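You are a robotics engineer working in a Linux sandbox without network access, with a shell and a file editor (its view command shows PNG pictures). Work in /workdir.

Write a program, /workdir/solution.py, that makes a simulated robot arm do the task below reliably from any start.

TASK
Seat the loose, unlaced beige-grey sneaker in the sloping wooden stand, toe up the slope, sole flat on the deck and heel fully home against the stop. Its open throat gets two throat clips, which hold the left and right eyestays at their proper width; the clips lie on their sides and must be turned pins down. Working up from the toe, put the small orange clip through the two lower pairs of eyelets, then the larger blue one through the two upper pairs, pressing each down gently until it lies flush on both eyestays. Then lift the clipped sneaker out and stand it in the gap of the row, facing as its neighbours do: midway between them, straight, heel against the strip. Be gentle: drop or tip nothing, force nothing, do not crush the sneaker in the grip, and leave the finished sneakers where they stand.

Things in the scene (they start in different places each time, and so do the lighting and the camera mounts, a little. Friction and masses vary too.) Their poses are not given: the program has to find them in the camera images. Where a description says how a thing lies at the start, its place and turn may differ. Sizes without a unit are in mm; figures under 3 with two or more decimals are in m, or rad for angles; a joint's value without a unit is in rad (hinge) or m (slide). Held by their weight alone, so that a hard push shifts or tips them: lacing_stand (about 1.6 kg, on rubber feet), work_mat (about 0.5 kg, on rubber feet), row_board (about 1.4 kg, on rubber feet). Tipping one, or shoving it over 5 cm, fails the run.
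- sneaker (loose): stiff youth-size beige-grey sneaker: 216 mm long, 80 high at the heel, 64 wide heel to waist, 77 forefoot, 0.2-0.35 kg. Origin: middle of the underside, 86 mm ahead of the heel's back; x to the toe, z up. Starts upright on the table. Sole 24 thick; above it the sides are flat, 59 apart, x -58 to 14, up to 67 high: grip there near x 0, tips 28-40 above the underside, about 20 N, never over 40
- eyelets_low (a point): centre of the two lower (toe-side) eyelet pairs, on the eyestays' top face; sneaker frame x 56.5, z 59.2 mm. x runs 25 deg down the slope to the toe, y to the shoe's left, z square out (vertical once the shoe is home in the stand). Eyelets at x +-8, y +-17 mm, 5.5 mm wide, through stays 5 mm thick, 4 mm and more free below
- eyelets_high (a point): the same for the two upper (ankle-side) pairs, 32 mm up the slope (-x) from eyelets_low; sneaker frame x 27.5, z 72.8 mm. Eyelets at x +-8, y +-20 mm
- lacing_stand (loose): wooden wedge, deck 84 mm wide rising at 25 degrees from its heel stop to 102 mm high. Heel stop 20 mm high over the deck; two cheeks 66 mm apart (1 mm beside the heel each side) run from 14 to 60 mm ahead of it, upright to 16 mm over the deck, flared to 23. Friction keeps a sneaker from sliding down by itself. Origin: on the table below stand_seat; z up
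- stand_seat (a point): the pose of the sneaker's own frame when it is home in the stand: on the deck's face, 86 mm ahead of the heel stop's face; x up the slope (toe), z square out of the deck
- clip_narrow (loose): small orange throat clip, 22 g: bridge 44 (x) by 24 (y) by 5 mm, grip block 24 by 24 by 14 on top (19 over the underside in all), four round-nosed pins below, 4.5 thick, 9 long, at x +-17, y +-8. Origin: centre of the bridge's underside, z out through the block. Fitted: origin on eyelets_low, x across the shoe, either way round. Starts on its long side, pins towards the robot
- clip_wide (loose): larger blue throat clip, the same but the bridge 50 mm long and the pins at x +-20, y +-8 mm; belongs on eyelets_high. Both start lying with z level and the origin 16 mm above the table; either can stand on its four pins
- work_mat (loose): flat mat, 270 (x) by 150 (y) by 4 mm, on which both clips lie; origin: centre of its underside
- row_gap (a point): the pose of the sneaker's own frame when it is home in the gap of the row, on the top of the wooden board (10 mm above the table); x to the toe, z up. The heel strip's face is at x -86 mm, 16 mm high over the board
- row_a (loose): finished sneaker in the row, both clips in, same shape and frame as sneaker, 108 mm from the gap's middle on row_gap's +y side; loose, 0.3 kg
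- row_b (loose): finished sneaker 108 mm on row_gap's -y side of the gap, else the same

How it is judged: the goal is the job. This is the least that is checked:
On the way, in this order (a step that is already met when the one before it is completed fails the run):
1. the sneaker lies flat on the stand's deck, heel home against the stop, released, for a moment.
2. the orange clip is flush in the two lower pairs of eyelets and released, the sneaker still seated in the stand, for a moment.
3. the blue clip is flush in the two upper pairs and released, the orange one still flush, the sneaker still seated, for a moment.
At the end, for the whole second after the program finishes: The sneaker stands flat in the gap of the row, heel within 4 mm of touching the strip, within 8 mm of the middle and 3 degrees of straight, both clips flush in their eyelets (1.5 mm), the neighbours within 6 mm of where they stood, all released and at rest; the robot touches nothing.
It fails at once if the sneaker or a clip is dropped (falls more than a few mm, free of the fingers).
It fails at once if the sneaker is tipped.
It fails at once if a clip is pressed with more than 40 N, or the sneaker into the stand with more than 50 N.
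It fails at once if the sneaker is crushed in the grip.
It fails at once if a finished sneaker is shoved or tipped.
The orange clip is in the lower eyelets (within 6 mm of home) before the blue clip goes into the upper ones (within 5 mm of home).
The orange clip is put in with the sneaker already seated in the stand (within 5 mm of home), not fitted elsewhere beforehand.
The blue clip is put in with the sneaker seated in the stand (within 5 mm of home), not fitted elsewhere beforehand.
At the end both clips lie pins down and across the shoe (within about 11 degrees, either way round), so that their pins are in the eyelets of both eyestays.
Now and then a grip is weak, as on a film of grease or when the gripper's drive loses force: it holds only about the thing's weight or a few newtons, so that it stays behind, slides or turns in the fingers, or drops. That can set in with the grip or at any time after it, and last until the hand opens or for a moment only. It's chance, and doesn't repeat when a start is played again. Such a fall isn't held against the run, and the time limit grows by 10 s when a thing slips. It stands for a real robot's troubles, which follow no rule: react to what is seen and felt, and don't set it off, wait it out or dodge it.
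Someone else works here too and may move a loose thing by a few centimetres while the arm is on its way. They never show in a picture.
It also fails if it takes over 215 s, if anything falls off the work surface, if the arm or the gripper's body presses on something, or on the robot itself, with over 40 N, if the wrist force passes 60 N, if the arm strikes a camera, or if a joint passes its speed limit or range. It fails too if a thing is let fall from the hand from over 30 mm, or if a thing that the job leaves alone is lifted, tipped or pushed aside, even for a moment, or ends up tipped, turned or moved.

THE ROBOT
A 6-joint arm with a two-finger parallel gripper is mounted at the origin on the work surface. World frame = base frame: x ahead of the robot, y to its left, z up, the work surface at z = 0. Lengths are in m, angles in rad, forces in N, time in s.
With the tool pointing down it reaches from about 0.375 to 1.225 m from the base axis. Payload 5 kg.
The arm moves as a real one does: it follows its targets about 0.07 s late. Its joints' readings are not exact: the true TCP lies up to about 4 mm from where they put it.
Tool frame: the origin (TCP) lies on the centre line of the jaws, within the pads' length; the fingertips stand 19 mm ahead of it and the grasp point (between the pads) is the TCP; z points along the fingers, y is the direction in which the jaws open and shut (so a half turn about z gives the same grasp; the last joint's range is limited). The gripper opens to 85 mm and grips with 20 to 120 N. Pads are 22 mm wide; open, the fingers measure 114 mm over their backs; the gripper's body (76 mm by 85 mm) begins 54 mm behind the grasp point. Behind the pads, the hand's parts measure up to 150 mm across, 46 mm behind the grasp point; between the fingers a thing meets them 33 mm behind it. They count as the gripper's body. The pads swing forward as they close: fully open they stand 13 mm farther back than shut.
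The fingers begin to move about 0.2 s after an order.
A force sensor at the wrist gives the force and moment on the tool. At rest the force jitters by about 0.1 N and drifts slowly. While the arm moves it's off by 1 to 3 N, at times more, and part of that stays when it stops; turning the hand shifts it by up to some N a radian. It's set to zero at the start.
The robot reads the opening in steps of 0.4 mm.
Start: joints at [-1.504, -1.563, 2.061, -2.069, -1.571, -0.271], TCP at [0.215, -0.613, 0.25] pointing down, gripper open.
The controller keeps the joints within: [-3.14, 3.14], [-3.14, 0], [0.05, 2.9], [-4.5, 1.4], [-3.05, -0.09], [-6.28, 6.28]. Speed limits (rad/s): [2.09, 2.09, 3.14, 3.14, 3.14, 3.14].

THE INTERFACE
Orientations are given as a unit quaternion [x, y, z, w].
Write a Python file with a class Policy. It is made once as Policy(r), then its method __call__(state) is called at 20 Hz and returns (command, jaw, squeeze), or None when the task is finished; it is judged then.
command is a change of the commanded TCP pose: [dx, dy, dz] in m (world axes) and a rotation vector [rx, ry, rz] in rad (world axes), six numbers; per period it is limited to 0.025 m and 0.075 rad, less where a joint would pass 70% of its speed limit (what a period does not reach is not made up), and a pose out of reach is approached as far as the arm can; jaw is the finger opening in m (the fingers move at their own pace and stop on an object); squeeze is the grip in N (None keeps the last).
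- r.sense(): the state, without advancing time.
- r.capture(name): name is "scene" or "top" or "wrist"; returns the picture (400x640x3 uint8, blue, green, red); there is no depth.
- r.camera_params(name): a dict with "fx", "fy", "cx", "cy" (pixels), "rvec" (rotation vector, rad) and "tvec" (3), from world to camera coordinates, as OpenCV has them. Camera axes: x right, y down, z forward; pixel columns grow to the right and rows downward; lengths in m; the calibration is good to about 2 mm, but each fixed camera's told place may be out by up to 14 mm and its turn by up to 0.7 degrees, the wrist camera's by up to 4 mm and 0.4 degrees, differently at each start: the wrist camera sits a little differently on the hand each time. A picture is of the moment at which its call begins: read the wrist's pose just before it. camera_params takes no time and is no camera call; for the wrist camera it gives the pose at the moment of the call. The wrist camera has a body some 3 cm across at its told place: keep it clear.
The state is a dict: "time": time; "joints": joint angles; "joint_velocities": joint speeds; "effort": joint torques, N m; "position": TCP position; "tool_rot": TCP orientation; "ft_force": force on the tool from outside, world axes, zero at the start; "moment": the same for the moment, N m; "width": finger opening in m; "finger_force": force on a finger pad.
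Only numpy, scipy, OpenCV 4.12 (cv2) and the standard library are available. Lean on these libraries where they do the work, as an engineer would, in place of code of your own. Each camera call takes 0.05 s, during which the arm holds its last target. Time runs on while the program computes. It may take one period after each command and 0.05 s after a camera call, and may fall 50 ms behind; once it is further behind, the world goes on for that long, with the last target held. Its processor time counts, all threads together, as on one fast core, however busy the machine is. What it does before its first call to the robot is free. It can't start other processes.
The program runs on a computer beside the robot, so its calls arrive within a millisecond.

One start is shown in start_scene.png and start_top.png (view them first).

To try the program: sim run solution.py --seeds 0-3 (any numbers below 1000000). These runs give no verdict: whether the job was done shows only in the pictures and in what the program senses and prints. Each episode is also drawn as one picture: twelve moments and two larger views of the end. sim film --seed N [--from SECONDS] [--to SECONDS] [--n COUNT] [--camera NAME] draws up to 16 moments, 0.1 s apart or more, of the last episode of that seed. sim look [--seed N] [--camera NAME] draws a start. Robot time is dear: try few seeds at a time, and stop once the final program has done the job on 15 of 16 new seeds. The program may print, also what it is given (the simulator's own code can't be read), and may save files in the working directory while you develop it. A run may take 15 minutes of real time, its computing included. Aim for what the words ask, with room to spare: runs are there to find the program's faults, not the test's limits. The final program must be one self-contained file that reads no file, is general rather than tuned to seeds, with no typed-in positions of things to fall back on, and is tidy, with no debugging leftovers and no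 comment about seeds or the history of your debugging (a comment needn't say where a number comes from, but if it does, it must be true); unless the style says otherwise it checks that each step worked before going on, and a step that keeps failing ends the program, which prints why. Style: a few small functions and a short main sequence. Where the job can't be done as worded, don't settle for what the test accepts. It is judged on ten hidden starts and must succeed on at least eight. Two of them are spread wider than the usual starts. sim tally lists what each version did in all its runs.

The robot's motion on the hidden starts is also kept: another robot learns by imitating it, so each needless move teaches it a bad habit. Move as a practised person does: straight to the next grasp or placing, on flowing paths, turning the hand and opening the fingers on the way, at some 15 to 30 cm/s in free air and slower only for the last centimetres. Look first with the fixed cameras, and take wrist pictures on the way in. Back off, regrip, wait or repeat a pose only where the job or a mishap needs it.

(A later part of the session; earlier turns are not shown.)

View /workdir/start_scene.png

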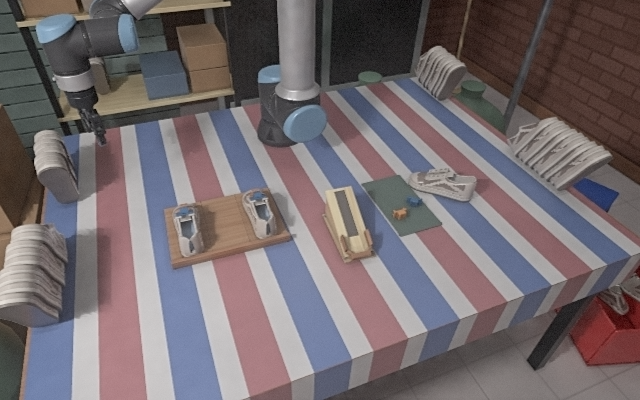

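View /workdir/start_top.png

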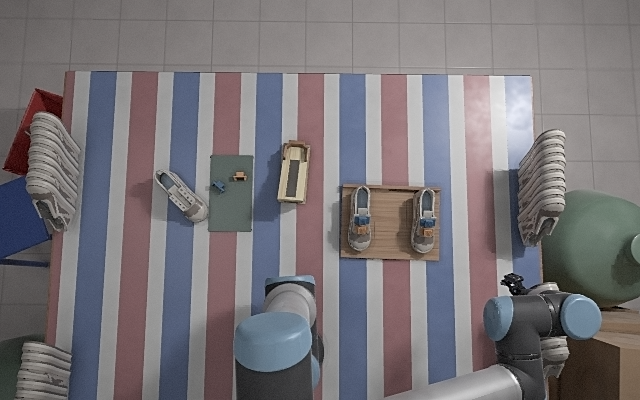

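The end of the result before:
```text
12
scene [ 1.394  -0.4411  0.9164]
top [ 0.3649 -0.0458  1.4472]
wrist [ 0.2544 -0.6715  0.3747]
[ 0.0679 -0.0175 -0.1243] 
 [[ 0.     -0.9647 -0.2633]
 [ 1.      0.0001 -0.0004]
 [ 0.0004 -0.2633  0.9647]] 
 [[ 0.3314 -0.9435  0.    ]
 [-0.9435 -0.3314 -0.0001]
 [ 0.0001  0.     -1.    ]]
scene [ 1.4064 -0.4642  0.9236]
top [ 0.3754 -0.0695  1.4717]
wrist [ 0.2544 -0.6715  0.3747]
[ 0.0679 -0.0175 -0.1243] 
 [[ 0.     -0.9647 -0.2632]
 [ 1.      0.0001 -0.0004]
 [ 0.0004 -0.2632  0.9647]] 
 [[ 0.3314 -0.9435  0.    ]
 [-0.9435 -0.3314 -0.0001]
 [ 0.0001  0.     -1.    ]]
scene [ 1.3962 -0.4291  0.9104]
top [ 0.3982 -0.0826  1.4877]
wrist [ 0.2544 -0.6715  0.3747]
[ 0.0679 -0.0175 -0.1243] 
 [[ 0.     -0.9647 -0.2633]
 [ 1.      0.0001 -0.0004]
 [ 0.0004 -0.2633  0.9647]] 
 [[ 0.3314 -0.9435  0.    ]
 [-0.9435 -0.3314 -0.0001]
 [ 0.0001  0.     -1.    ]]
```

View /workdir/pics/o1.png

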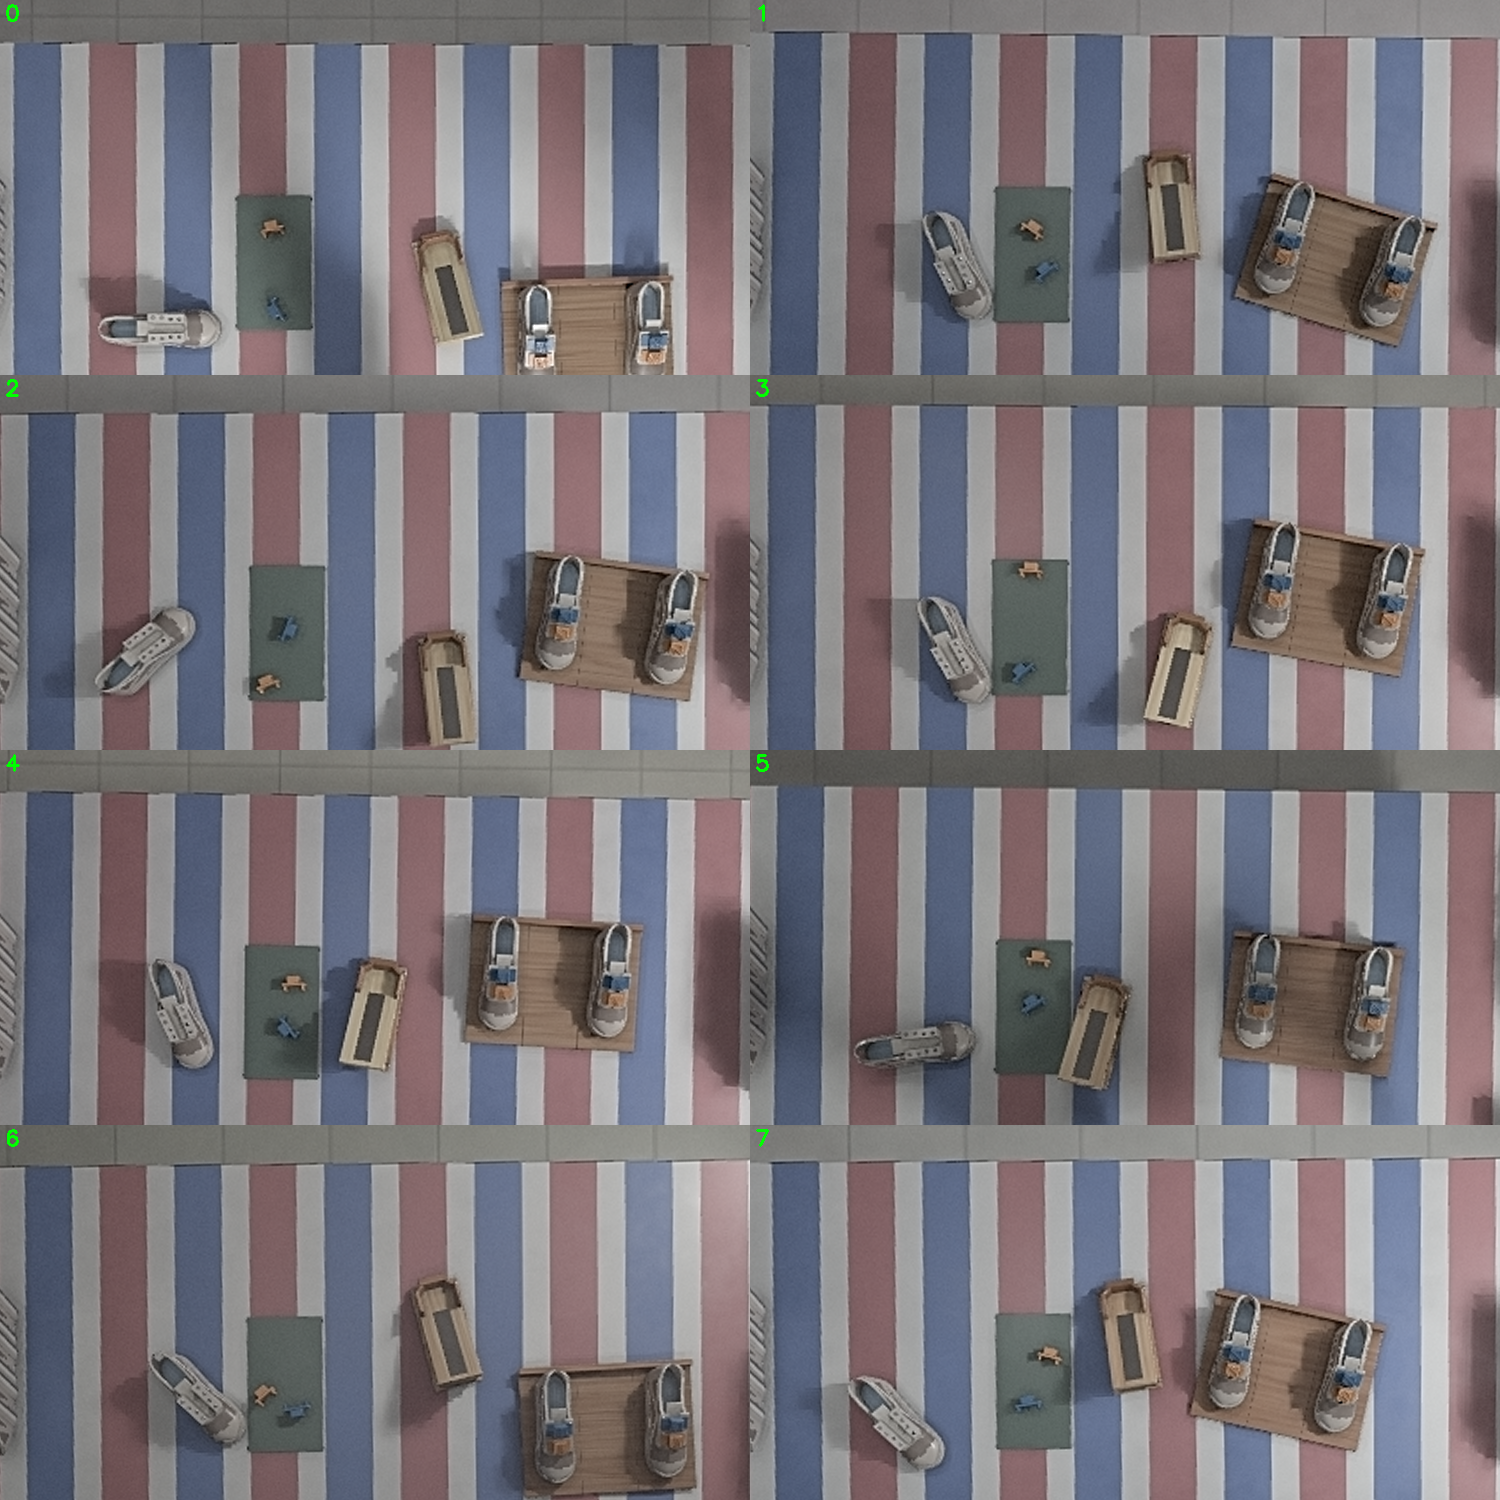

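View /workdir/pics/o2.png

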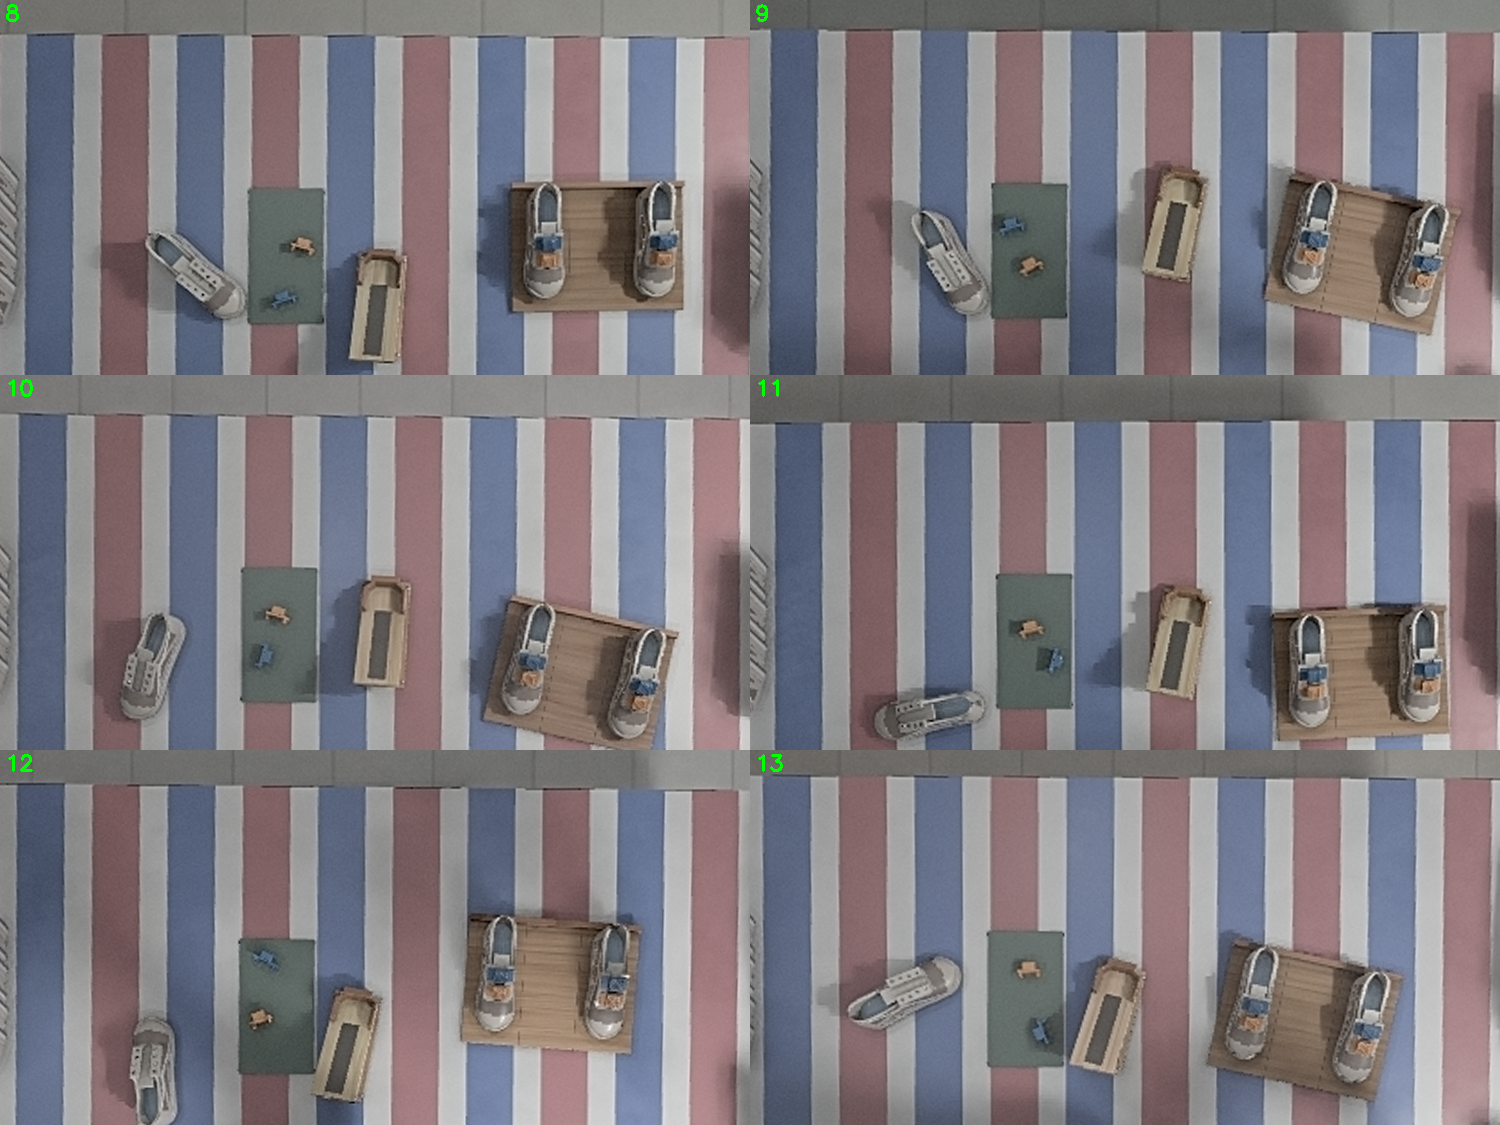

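```bash
cd /workdir; cat > dev/survey.py <<'E'
import numpy as np, cv2, pickle
from scipy.spatial.transform import Rotation as R
def tool(yaw,tilt=0):
    return R.from_euler('z',yaw,degrees=True)*R.from_euler('y',-tilt,degrees=True)*R.from_euler('x',180,degrees=True)
class Policy:
    def __init__(s,r):
        s.r=r; st=r.sense(); s.p=st['position'].copy(); s.q=R.from_quat(st['tool_rot']); s.jaw=.085; s.g=s.main(); s.log=[]; s.tr=[]
    def __call__(s,st):
        s.st=st; s.tr.append((st,s.p.copy(),s.q.as_quat()))
        return next(s.g,None)
    def go(s,p,q,snap=False):
        p0,q0=s.p.copy(),s.q; dv=(q*q0.inv()).as_rotvec(); p=np.array(p)
        n=int(max(np.linalg.norm(p-p0)/.01,np.linalg.norm(dv)/.04,8))
        for i in range(1,n+1):
            t=(1-np.cos(np.pi*i/n))/2
            pn=p0+t*(p-p0); qn=R.from_rotvec(t*dv)*q0
            c=np.r_[pn-s.p,(qn*s.q.inv()).as_rotvec()]; s.p,s.q=pn,qn
            yield c,s.jaw,20
            if snap and i==n//2: s.snap()
        yield from s.wait(8); s.snap()
    def wait(s,n):
        for i in range(n): yield np.zeros(6),s.jaw,20
    def snap(s):
        st=s.r.sense();p=s.r.camera_params('wrist');s.log.append(dict(st=st,p=p,im=s.r.capture('wrist')))
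        print(len(s.log)-1,st['position']-s.p,st['ft_force'],st['joints'].round(2),st['width'])
    def main(s):
        s.snap()
        yield from s.go([.52,-.37,.25],tool(-180+1),True)
        yield from s.go([.52,-.37,.14],tool(-195))
        yield from s.go([.63,-.044,.25],tool(-175),True)
        yield from s.go([.65,-.044,.15],tool(-175))
        yield from s.go([.70,-.044,.15],tool(-175,25))
        yield from s.go([.63,.04,.15],tool(-175,0))
        yield from s.go([.57,.22,.15],tool(-180))
        yield from s.go([.59,.235,.07],tool(-180))
        yield from s.go([.52,.21,.07],tool(-180,30))
        yield from s.go([.52,.39,.22],tool(-150))
        yield from s.go([.53,.39,.125],tool(-150))
        yield from s.go([.53,.32,.125],tool(-150))
        yield from s.go([.53,.39,.135],tool(-60))
        yield from s.go([.55,.44,.125],tool(-60,45))
        yield from s.go([.55,.5,.2],tool(-90,0))
        for w in (.06,.045,.024,0):
            s.jaw=w; yield from s.wait(16); s.snap()
        pickle.dump((s.log,s.tr),open('/workdir/data/survey.pkl','wb'))
E
time sim run dev/survey.py --seeds 1; python3 - <<'E'
import pickle,cv2,numpy as np
L,tr=pickle.load(open('/workdir/data/survey.pkl','rb'))
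ims=[l['im'].copy() for l in L]
for i,m in enumerate(ims): cv2.putText(m,str(i),(5,20),0,.7,(0,255,0),2)
while len(ims)%12: ims.append(ims[0]*0)
for k in range(len(ims)//12): cv2.imwrite('/workdir/pics/s%d.png'%k,np.vstack([np.hstack(ims[k*12+i:k*12+i+3]) for i in range(0,12,3)]))
E
```

View /workdir/pics/s0.png

View /workdir/pics/s1.png

```text
seed 1: ran (25.75 s)
  peaks (forces smoothed over 0.04 s; joint_speed as a share of its limit): {'wrist_N': 4.51, 'joint_speed': 0.53}
  printed:
    0 [0. 0. 0.] [0. 0. 0.] [-1.5  -1.56  2.06 -2.07 -1.57 -0.27] 0.085568
    1 [-1.32681287e-02 -1.06912379e-02  2.73874771e-05] [-1.39977756 -0.32931443 -0.99203056] [-1.25 -1.62  2.12 -2.07 -1.57  0.81] 0.085186
    2 [ 3.88949892e-08 -7.42758141e-06  8.54437820e-06] [-2.32258192  0.81464212  0.1454028 ] [-0.89 -1.58  2.08 -2.07 -1.57  2.23] 0.085186
    3 [-3.95554200e-06  7.22650671e-06 -1.89695117e-05] [-2.20558329  1.32880299 -0.0202668 ] [-0.89 -1.46  2.19 -2.3  -1.57  2.51] 0.085186
    4 [-0.00619576 -0.01864392 -0.00627717] [-1.65893303  0.93299467  0.72002383] [-0.67 -1.56  2.19 -2.2  -1.57  2.58] 0.085186
    5 [-2.46122045e-06  7.73035473e-06  4.51174102e-06] [-2.5146454   0.6180108   0.28087687] [-0.35 -1.59  2.09 -2.07 -1.57  2.71] 0.085186
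    6 [ 4.27294200e-06 -6.35781984e-06  4.17728284e-06] [-2.22859394  0.57615831 -0.11228885] [-0.34 -1.45  2.16 -2.27 -1.57  2.72] 0.085186
    7 [ 5.52032050e-07 -1.65288821e-06 -1.47279921e-05] [-1.74564994  0.85529242  0.80922552] [-0.26 -1.22  1.8  -1.74 -1.71  2.83] 0.085186
    8 [-8.11538664e-06  4.81827708e-06  9.06902911e-06] [-2.28355068  0.70568738  0.04143751] [-0.22 -1.48  2.19 -2.28 -1.57  2.84] 0.085186
    9 [-8.00380026e-06  9.07114378e-06 -1.97626391e-07] [-2.36246201  0.66374019 -0.01905023] [ 0.08 -1.52  2.23 -2.28 -1.57  3.22] 0.085186
    10 [-4.70320067e-06  3.54265663e-06 -7.74563421e-06] [-2.34714151  0.90575649 -0.14450004] [ 0.1  -1.36  2.24 -2.45 -1.57  3.24] 0.085186
    11 [ 1.25476591e-05 -5.43033293e-06  7.54151796e-07] [-1.21734778  0.93223105  0.61917134] [ 0.05 -1.3   2.1  -1.84 -1.54  3.19] 0.085186
    12 [-8.38324457e-06  1.30837192e-05  9.97838285e-06] [-1.91735417  0.1737182  -0.1545278 ] [ 0.37 -1.53  2.09 -2.13 -1.57  2.99] 0.085186
    13 [-9.50451901e-06  1.06463715e-05 -1.12186255e-05] [-1.80408873  0.03285468  0.00829377] [ 0.37 -1.41  2.16 -2.32 -1.57  2.98] 0.085186
    14 [ 3.27182419e-06 -4.50312820e-06  3.77291234e-06] [-1.90567945  0.13577201 -0.09202403] [ 0.26 -1.47  2.23 -2.33 -1.57  2.88] 0.085186
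    15 [-3.22152792e-07  2.16241786e-06 -4.72397063e-06] [0.34376233 0.31113012 0.14793906] [ 0.37 -1.42  2.16 -2.3  -1.57  1.41] 0.085186
    16 [-1.40935643e-05  1.87775502e-05 -1.22146827e-05] [-0.24767382  1.19838454  0.65751736] [ 0.7  -1.19  2.01 -2.21 -2.34  1.81] 0.085186
    17 [-4.19114611e-06  1.67816750e-06  1.07838088e-05] [-0.49448749 -0.43902916  0.12007683] [ 0.5  -1.37  1.94 -2.15 -1.57  2.07] 0.085186
    18 [-1.29812585e-06  4.87132373e-06  8.11841299e-06] [-0.43378616 -0.38948365  0.05690777] [ 0.5  -1.37  1.94 -2.15 -1.57  2.07] 0.059974
    19 [-4.22433250e-06 -3.98340504e-06  2.26757462e-06] [-0.5511861  -0.53705328  0.07146757] [ 0.5  -1.37  1.94 -2.15 -1.57  2.07] 0.045076000000000005
    20 [-6.43894922e-06  6.77285849e-06  5.73822252e-06] [-0.30422423 -0.34192527  0.33148175] [ 0.5  -1.37  1.94 -2.15 -1.57  2.07] 0.024066
    21 [-1.19977515e-06  1.77667190e-06  1.99189347e-06] [-0.16406003 -0.3925806   0.05917834] [ 0.5  -1.37  1.94 -2.15 -1.57  2.07] 0.0
seed 1 drawn, picture: /workdir/pics/film_15_1.png
1 run

real	0m30.172s
user	0m0.033s
sys	0m0.004s
```

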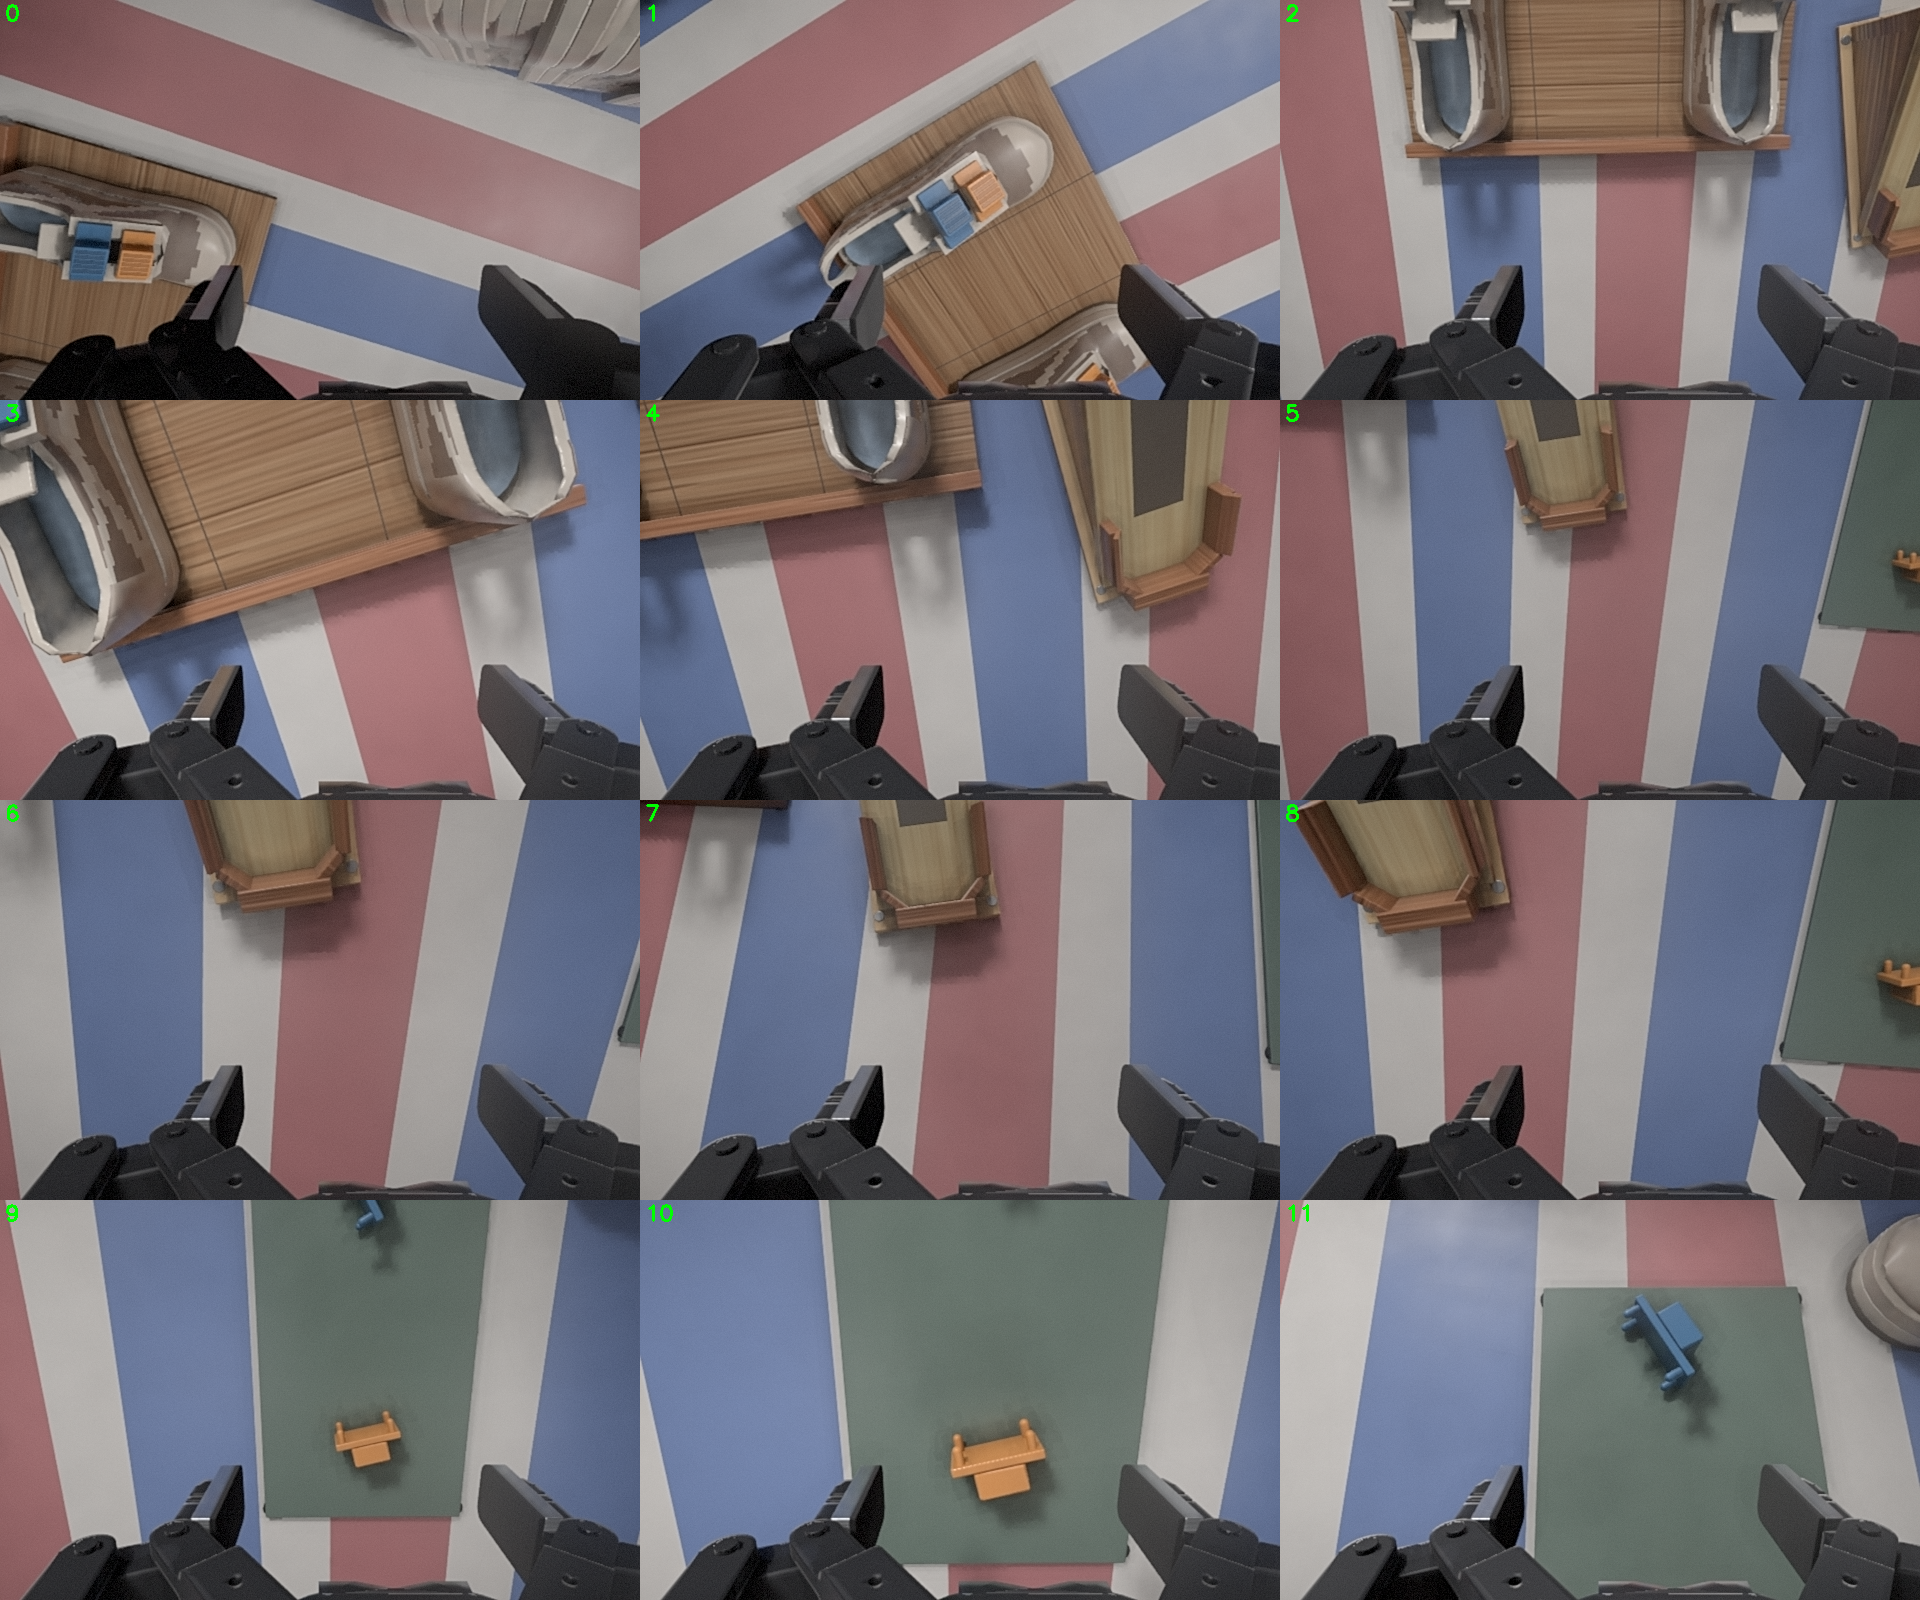

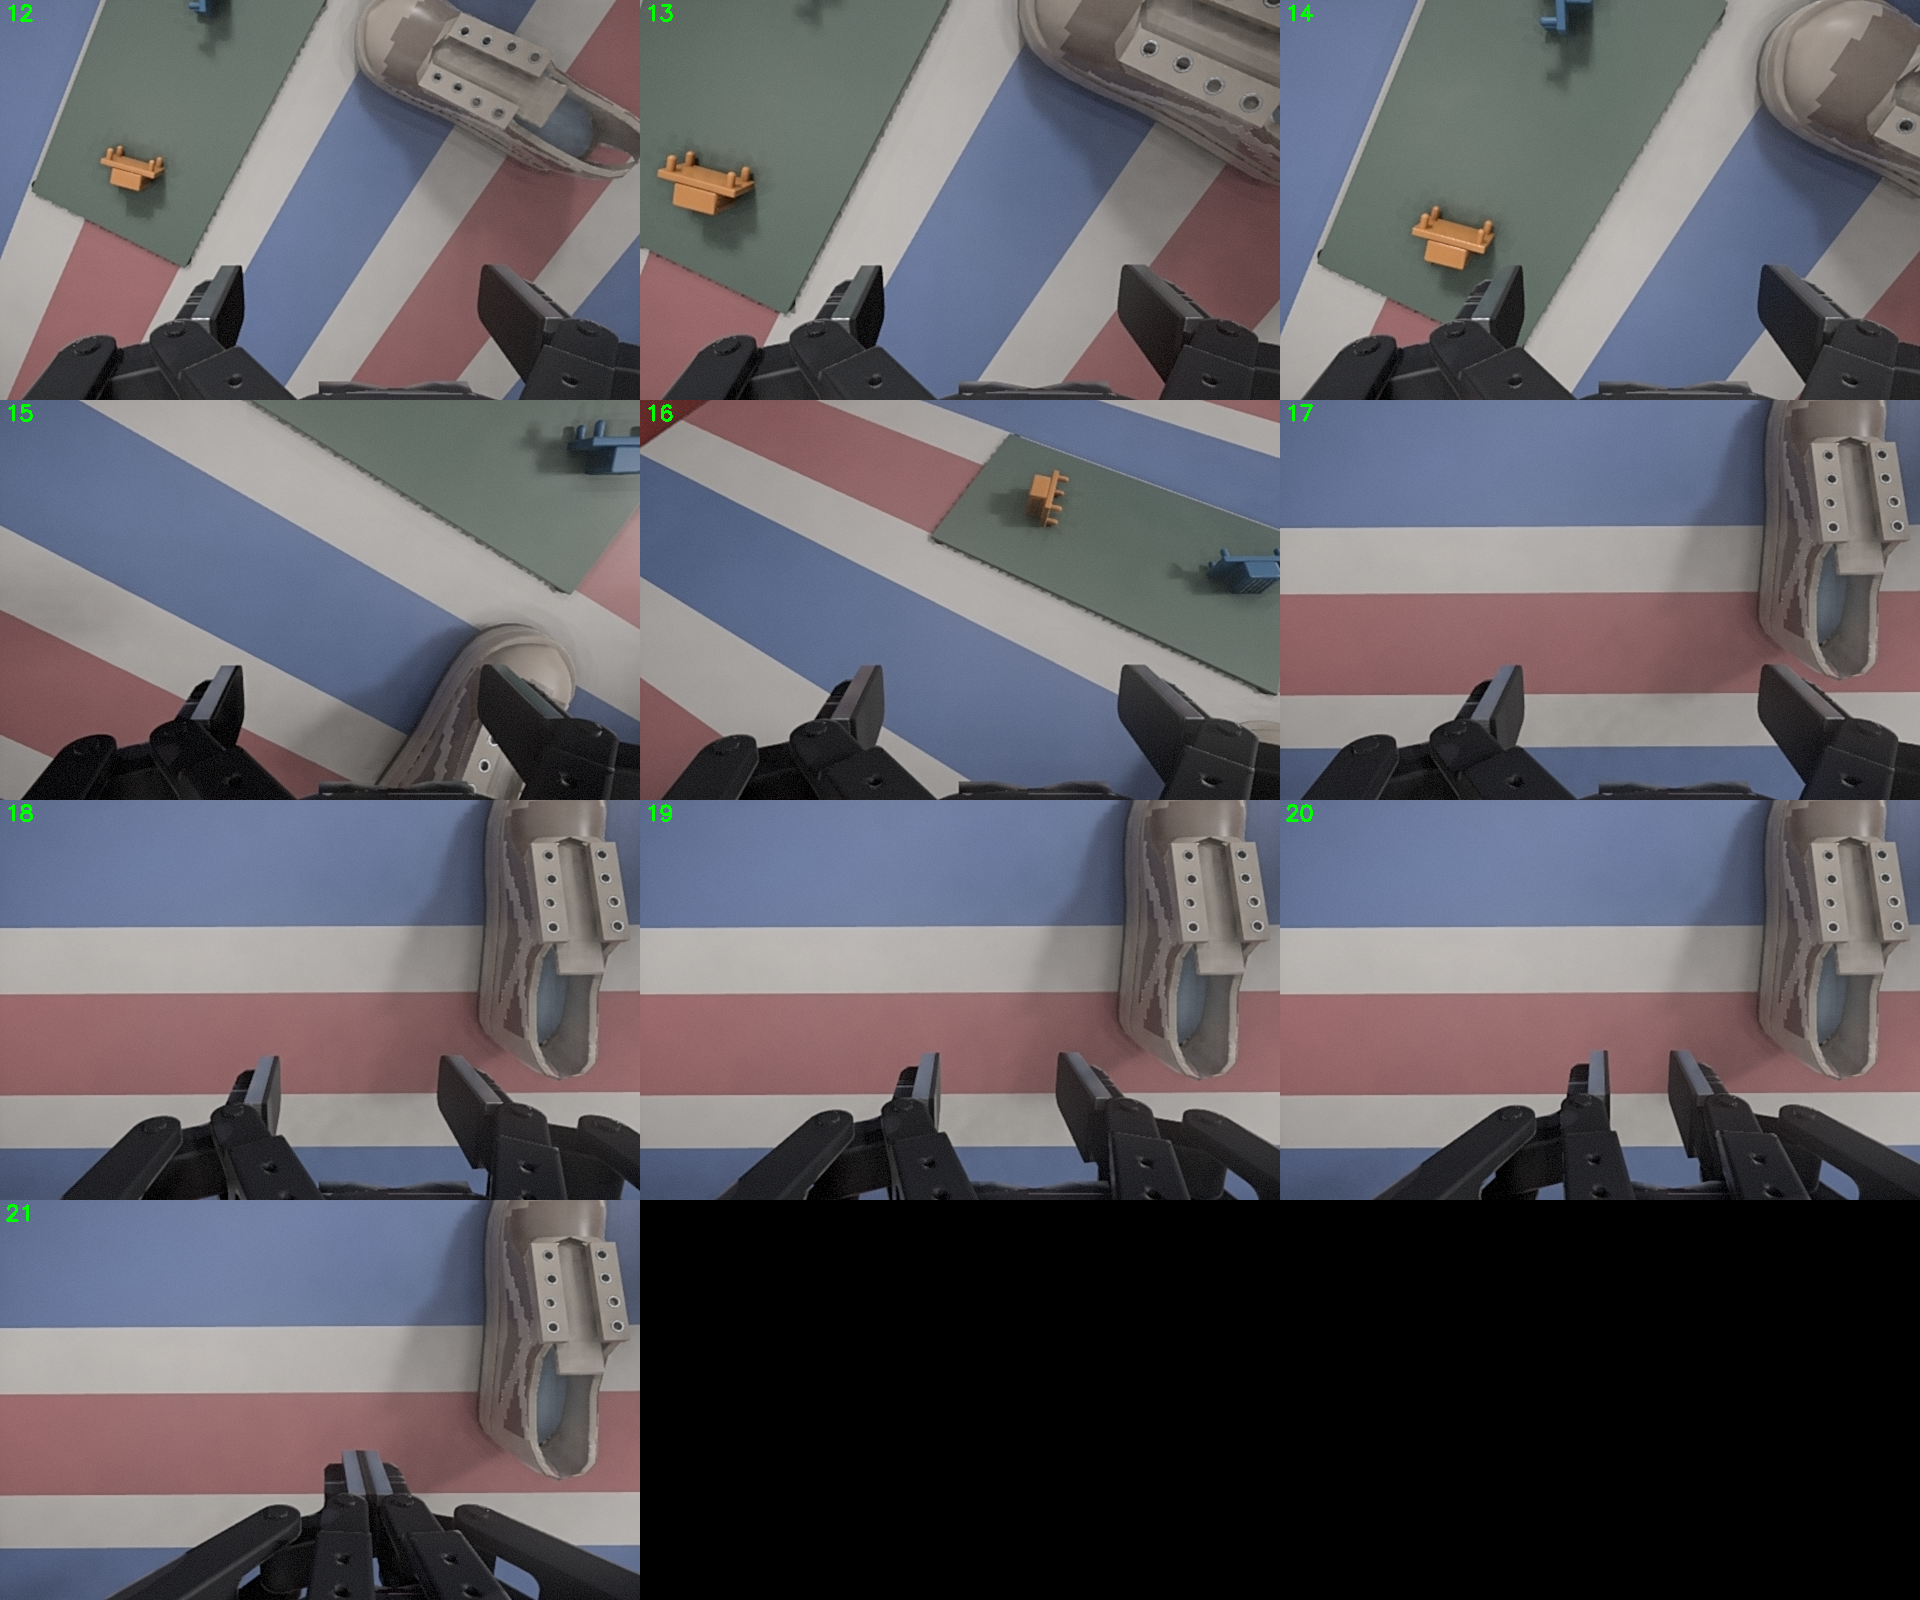

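```bash
cd /workdir; python3 - <<'E'
import pickle,cv2,numpy as np,glob
L,tr=pickle.load(open('/workdir/data/survey.pkl','rb'))
def c(i,x,y,w=213,h=200): return cv2.resize(L[i]['im'][y:y+h,x:x+w],(640,600),interpolation=cv2.INTER_CUBIC)
cv2.imwrite('pics/z.png',np.vstack([np.hstack([c(13,427,0),c(17,427,0),c(12,380,0)]),np.hstack([c(4,400,20),c(7,190,0),c(10,260,150)]),np.hstack([c(11,280,50),c(1,230,100),c(20,260,200)])]))
fs=sorted(glob.glob('data/start_*'))
t=[]
for f in fs:
    d=pickle.load(open(f,'rb')); t.append(cv2.resize(d['wrist'][240:340,180:540],None,fx=2,fy=2))
cv2.imwrite('pics/z2.png',np.vstack([np.hstack(t[i:i+2]) for i in range(0,14,2)]))
E
```

View /workdir/pics/z.png

View /workdir/pics/z2.png

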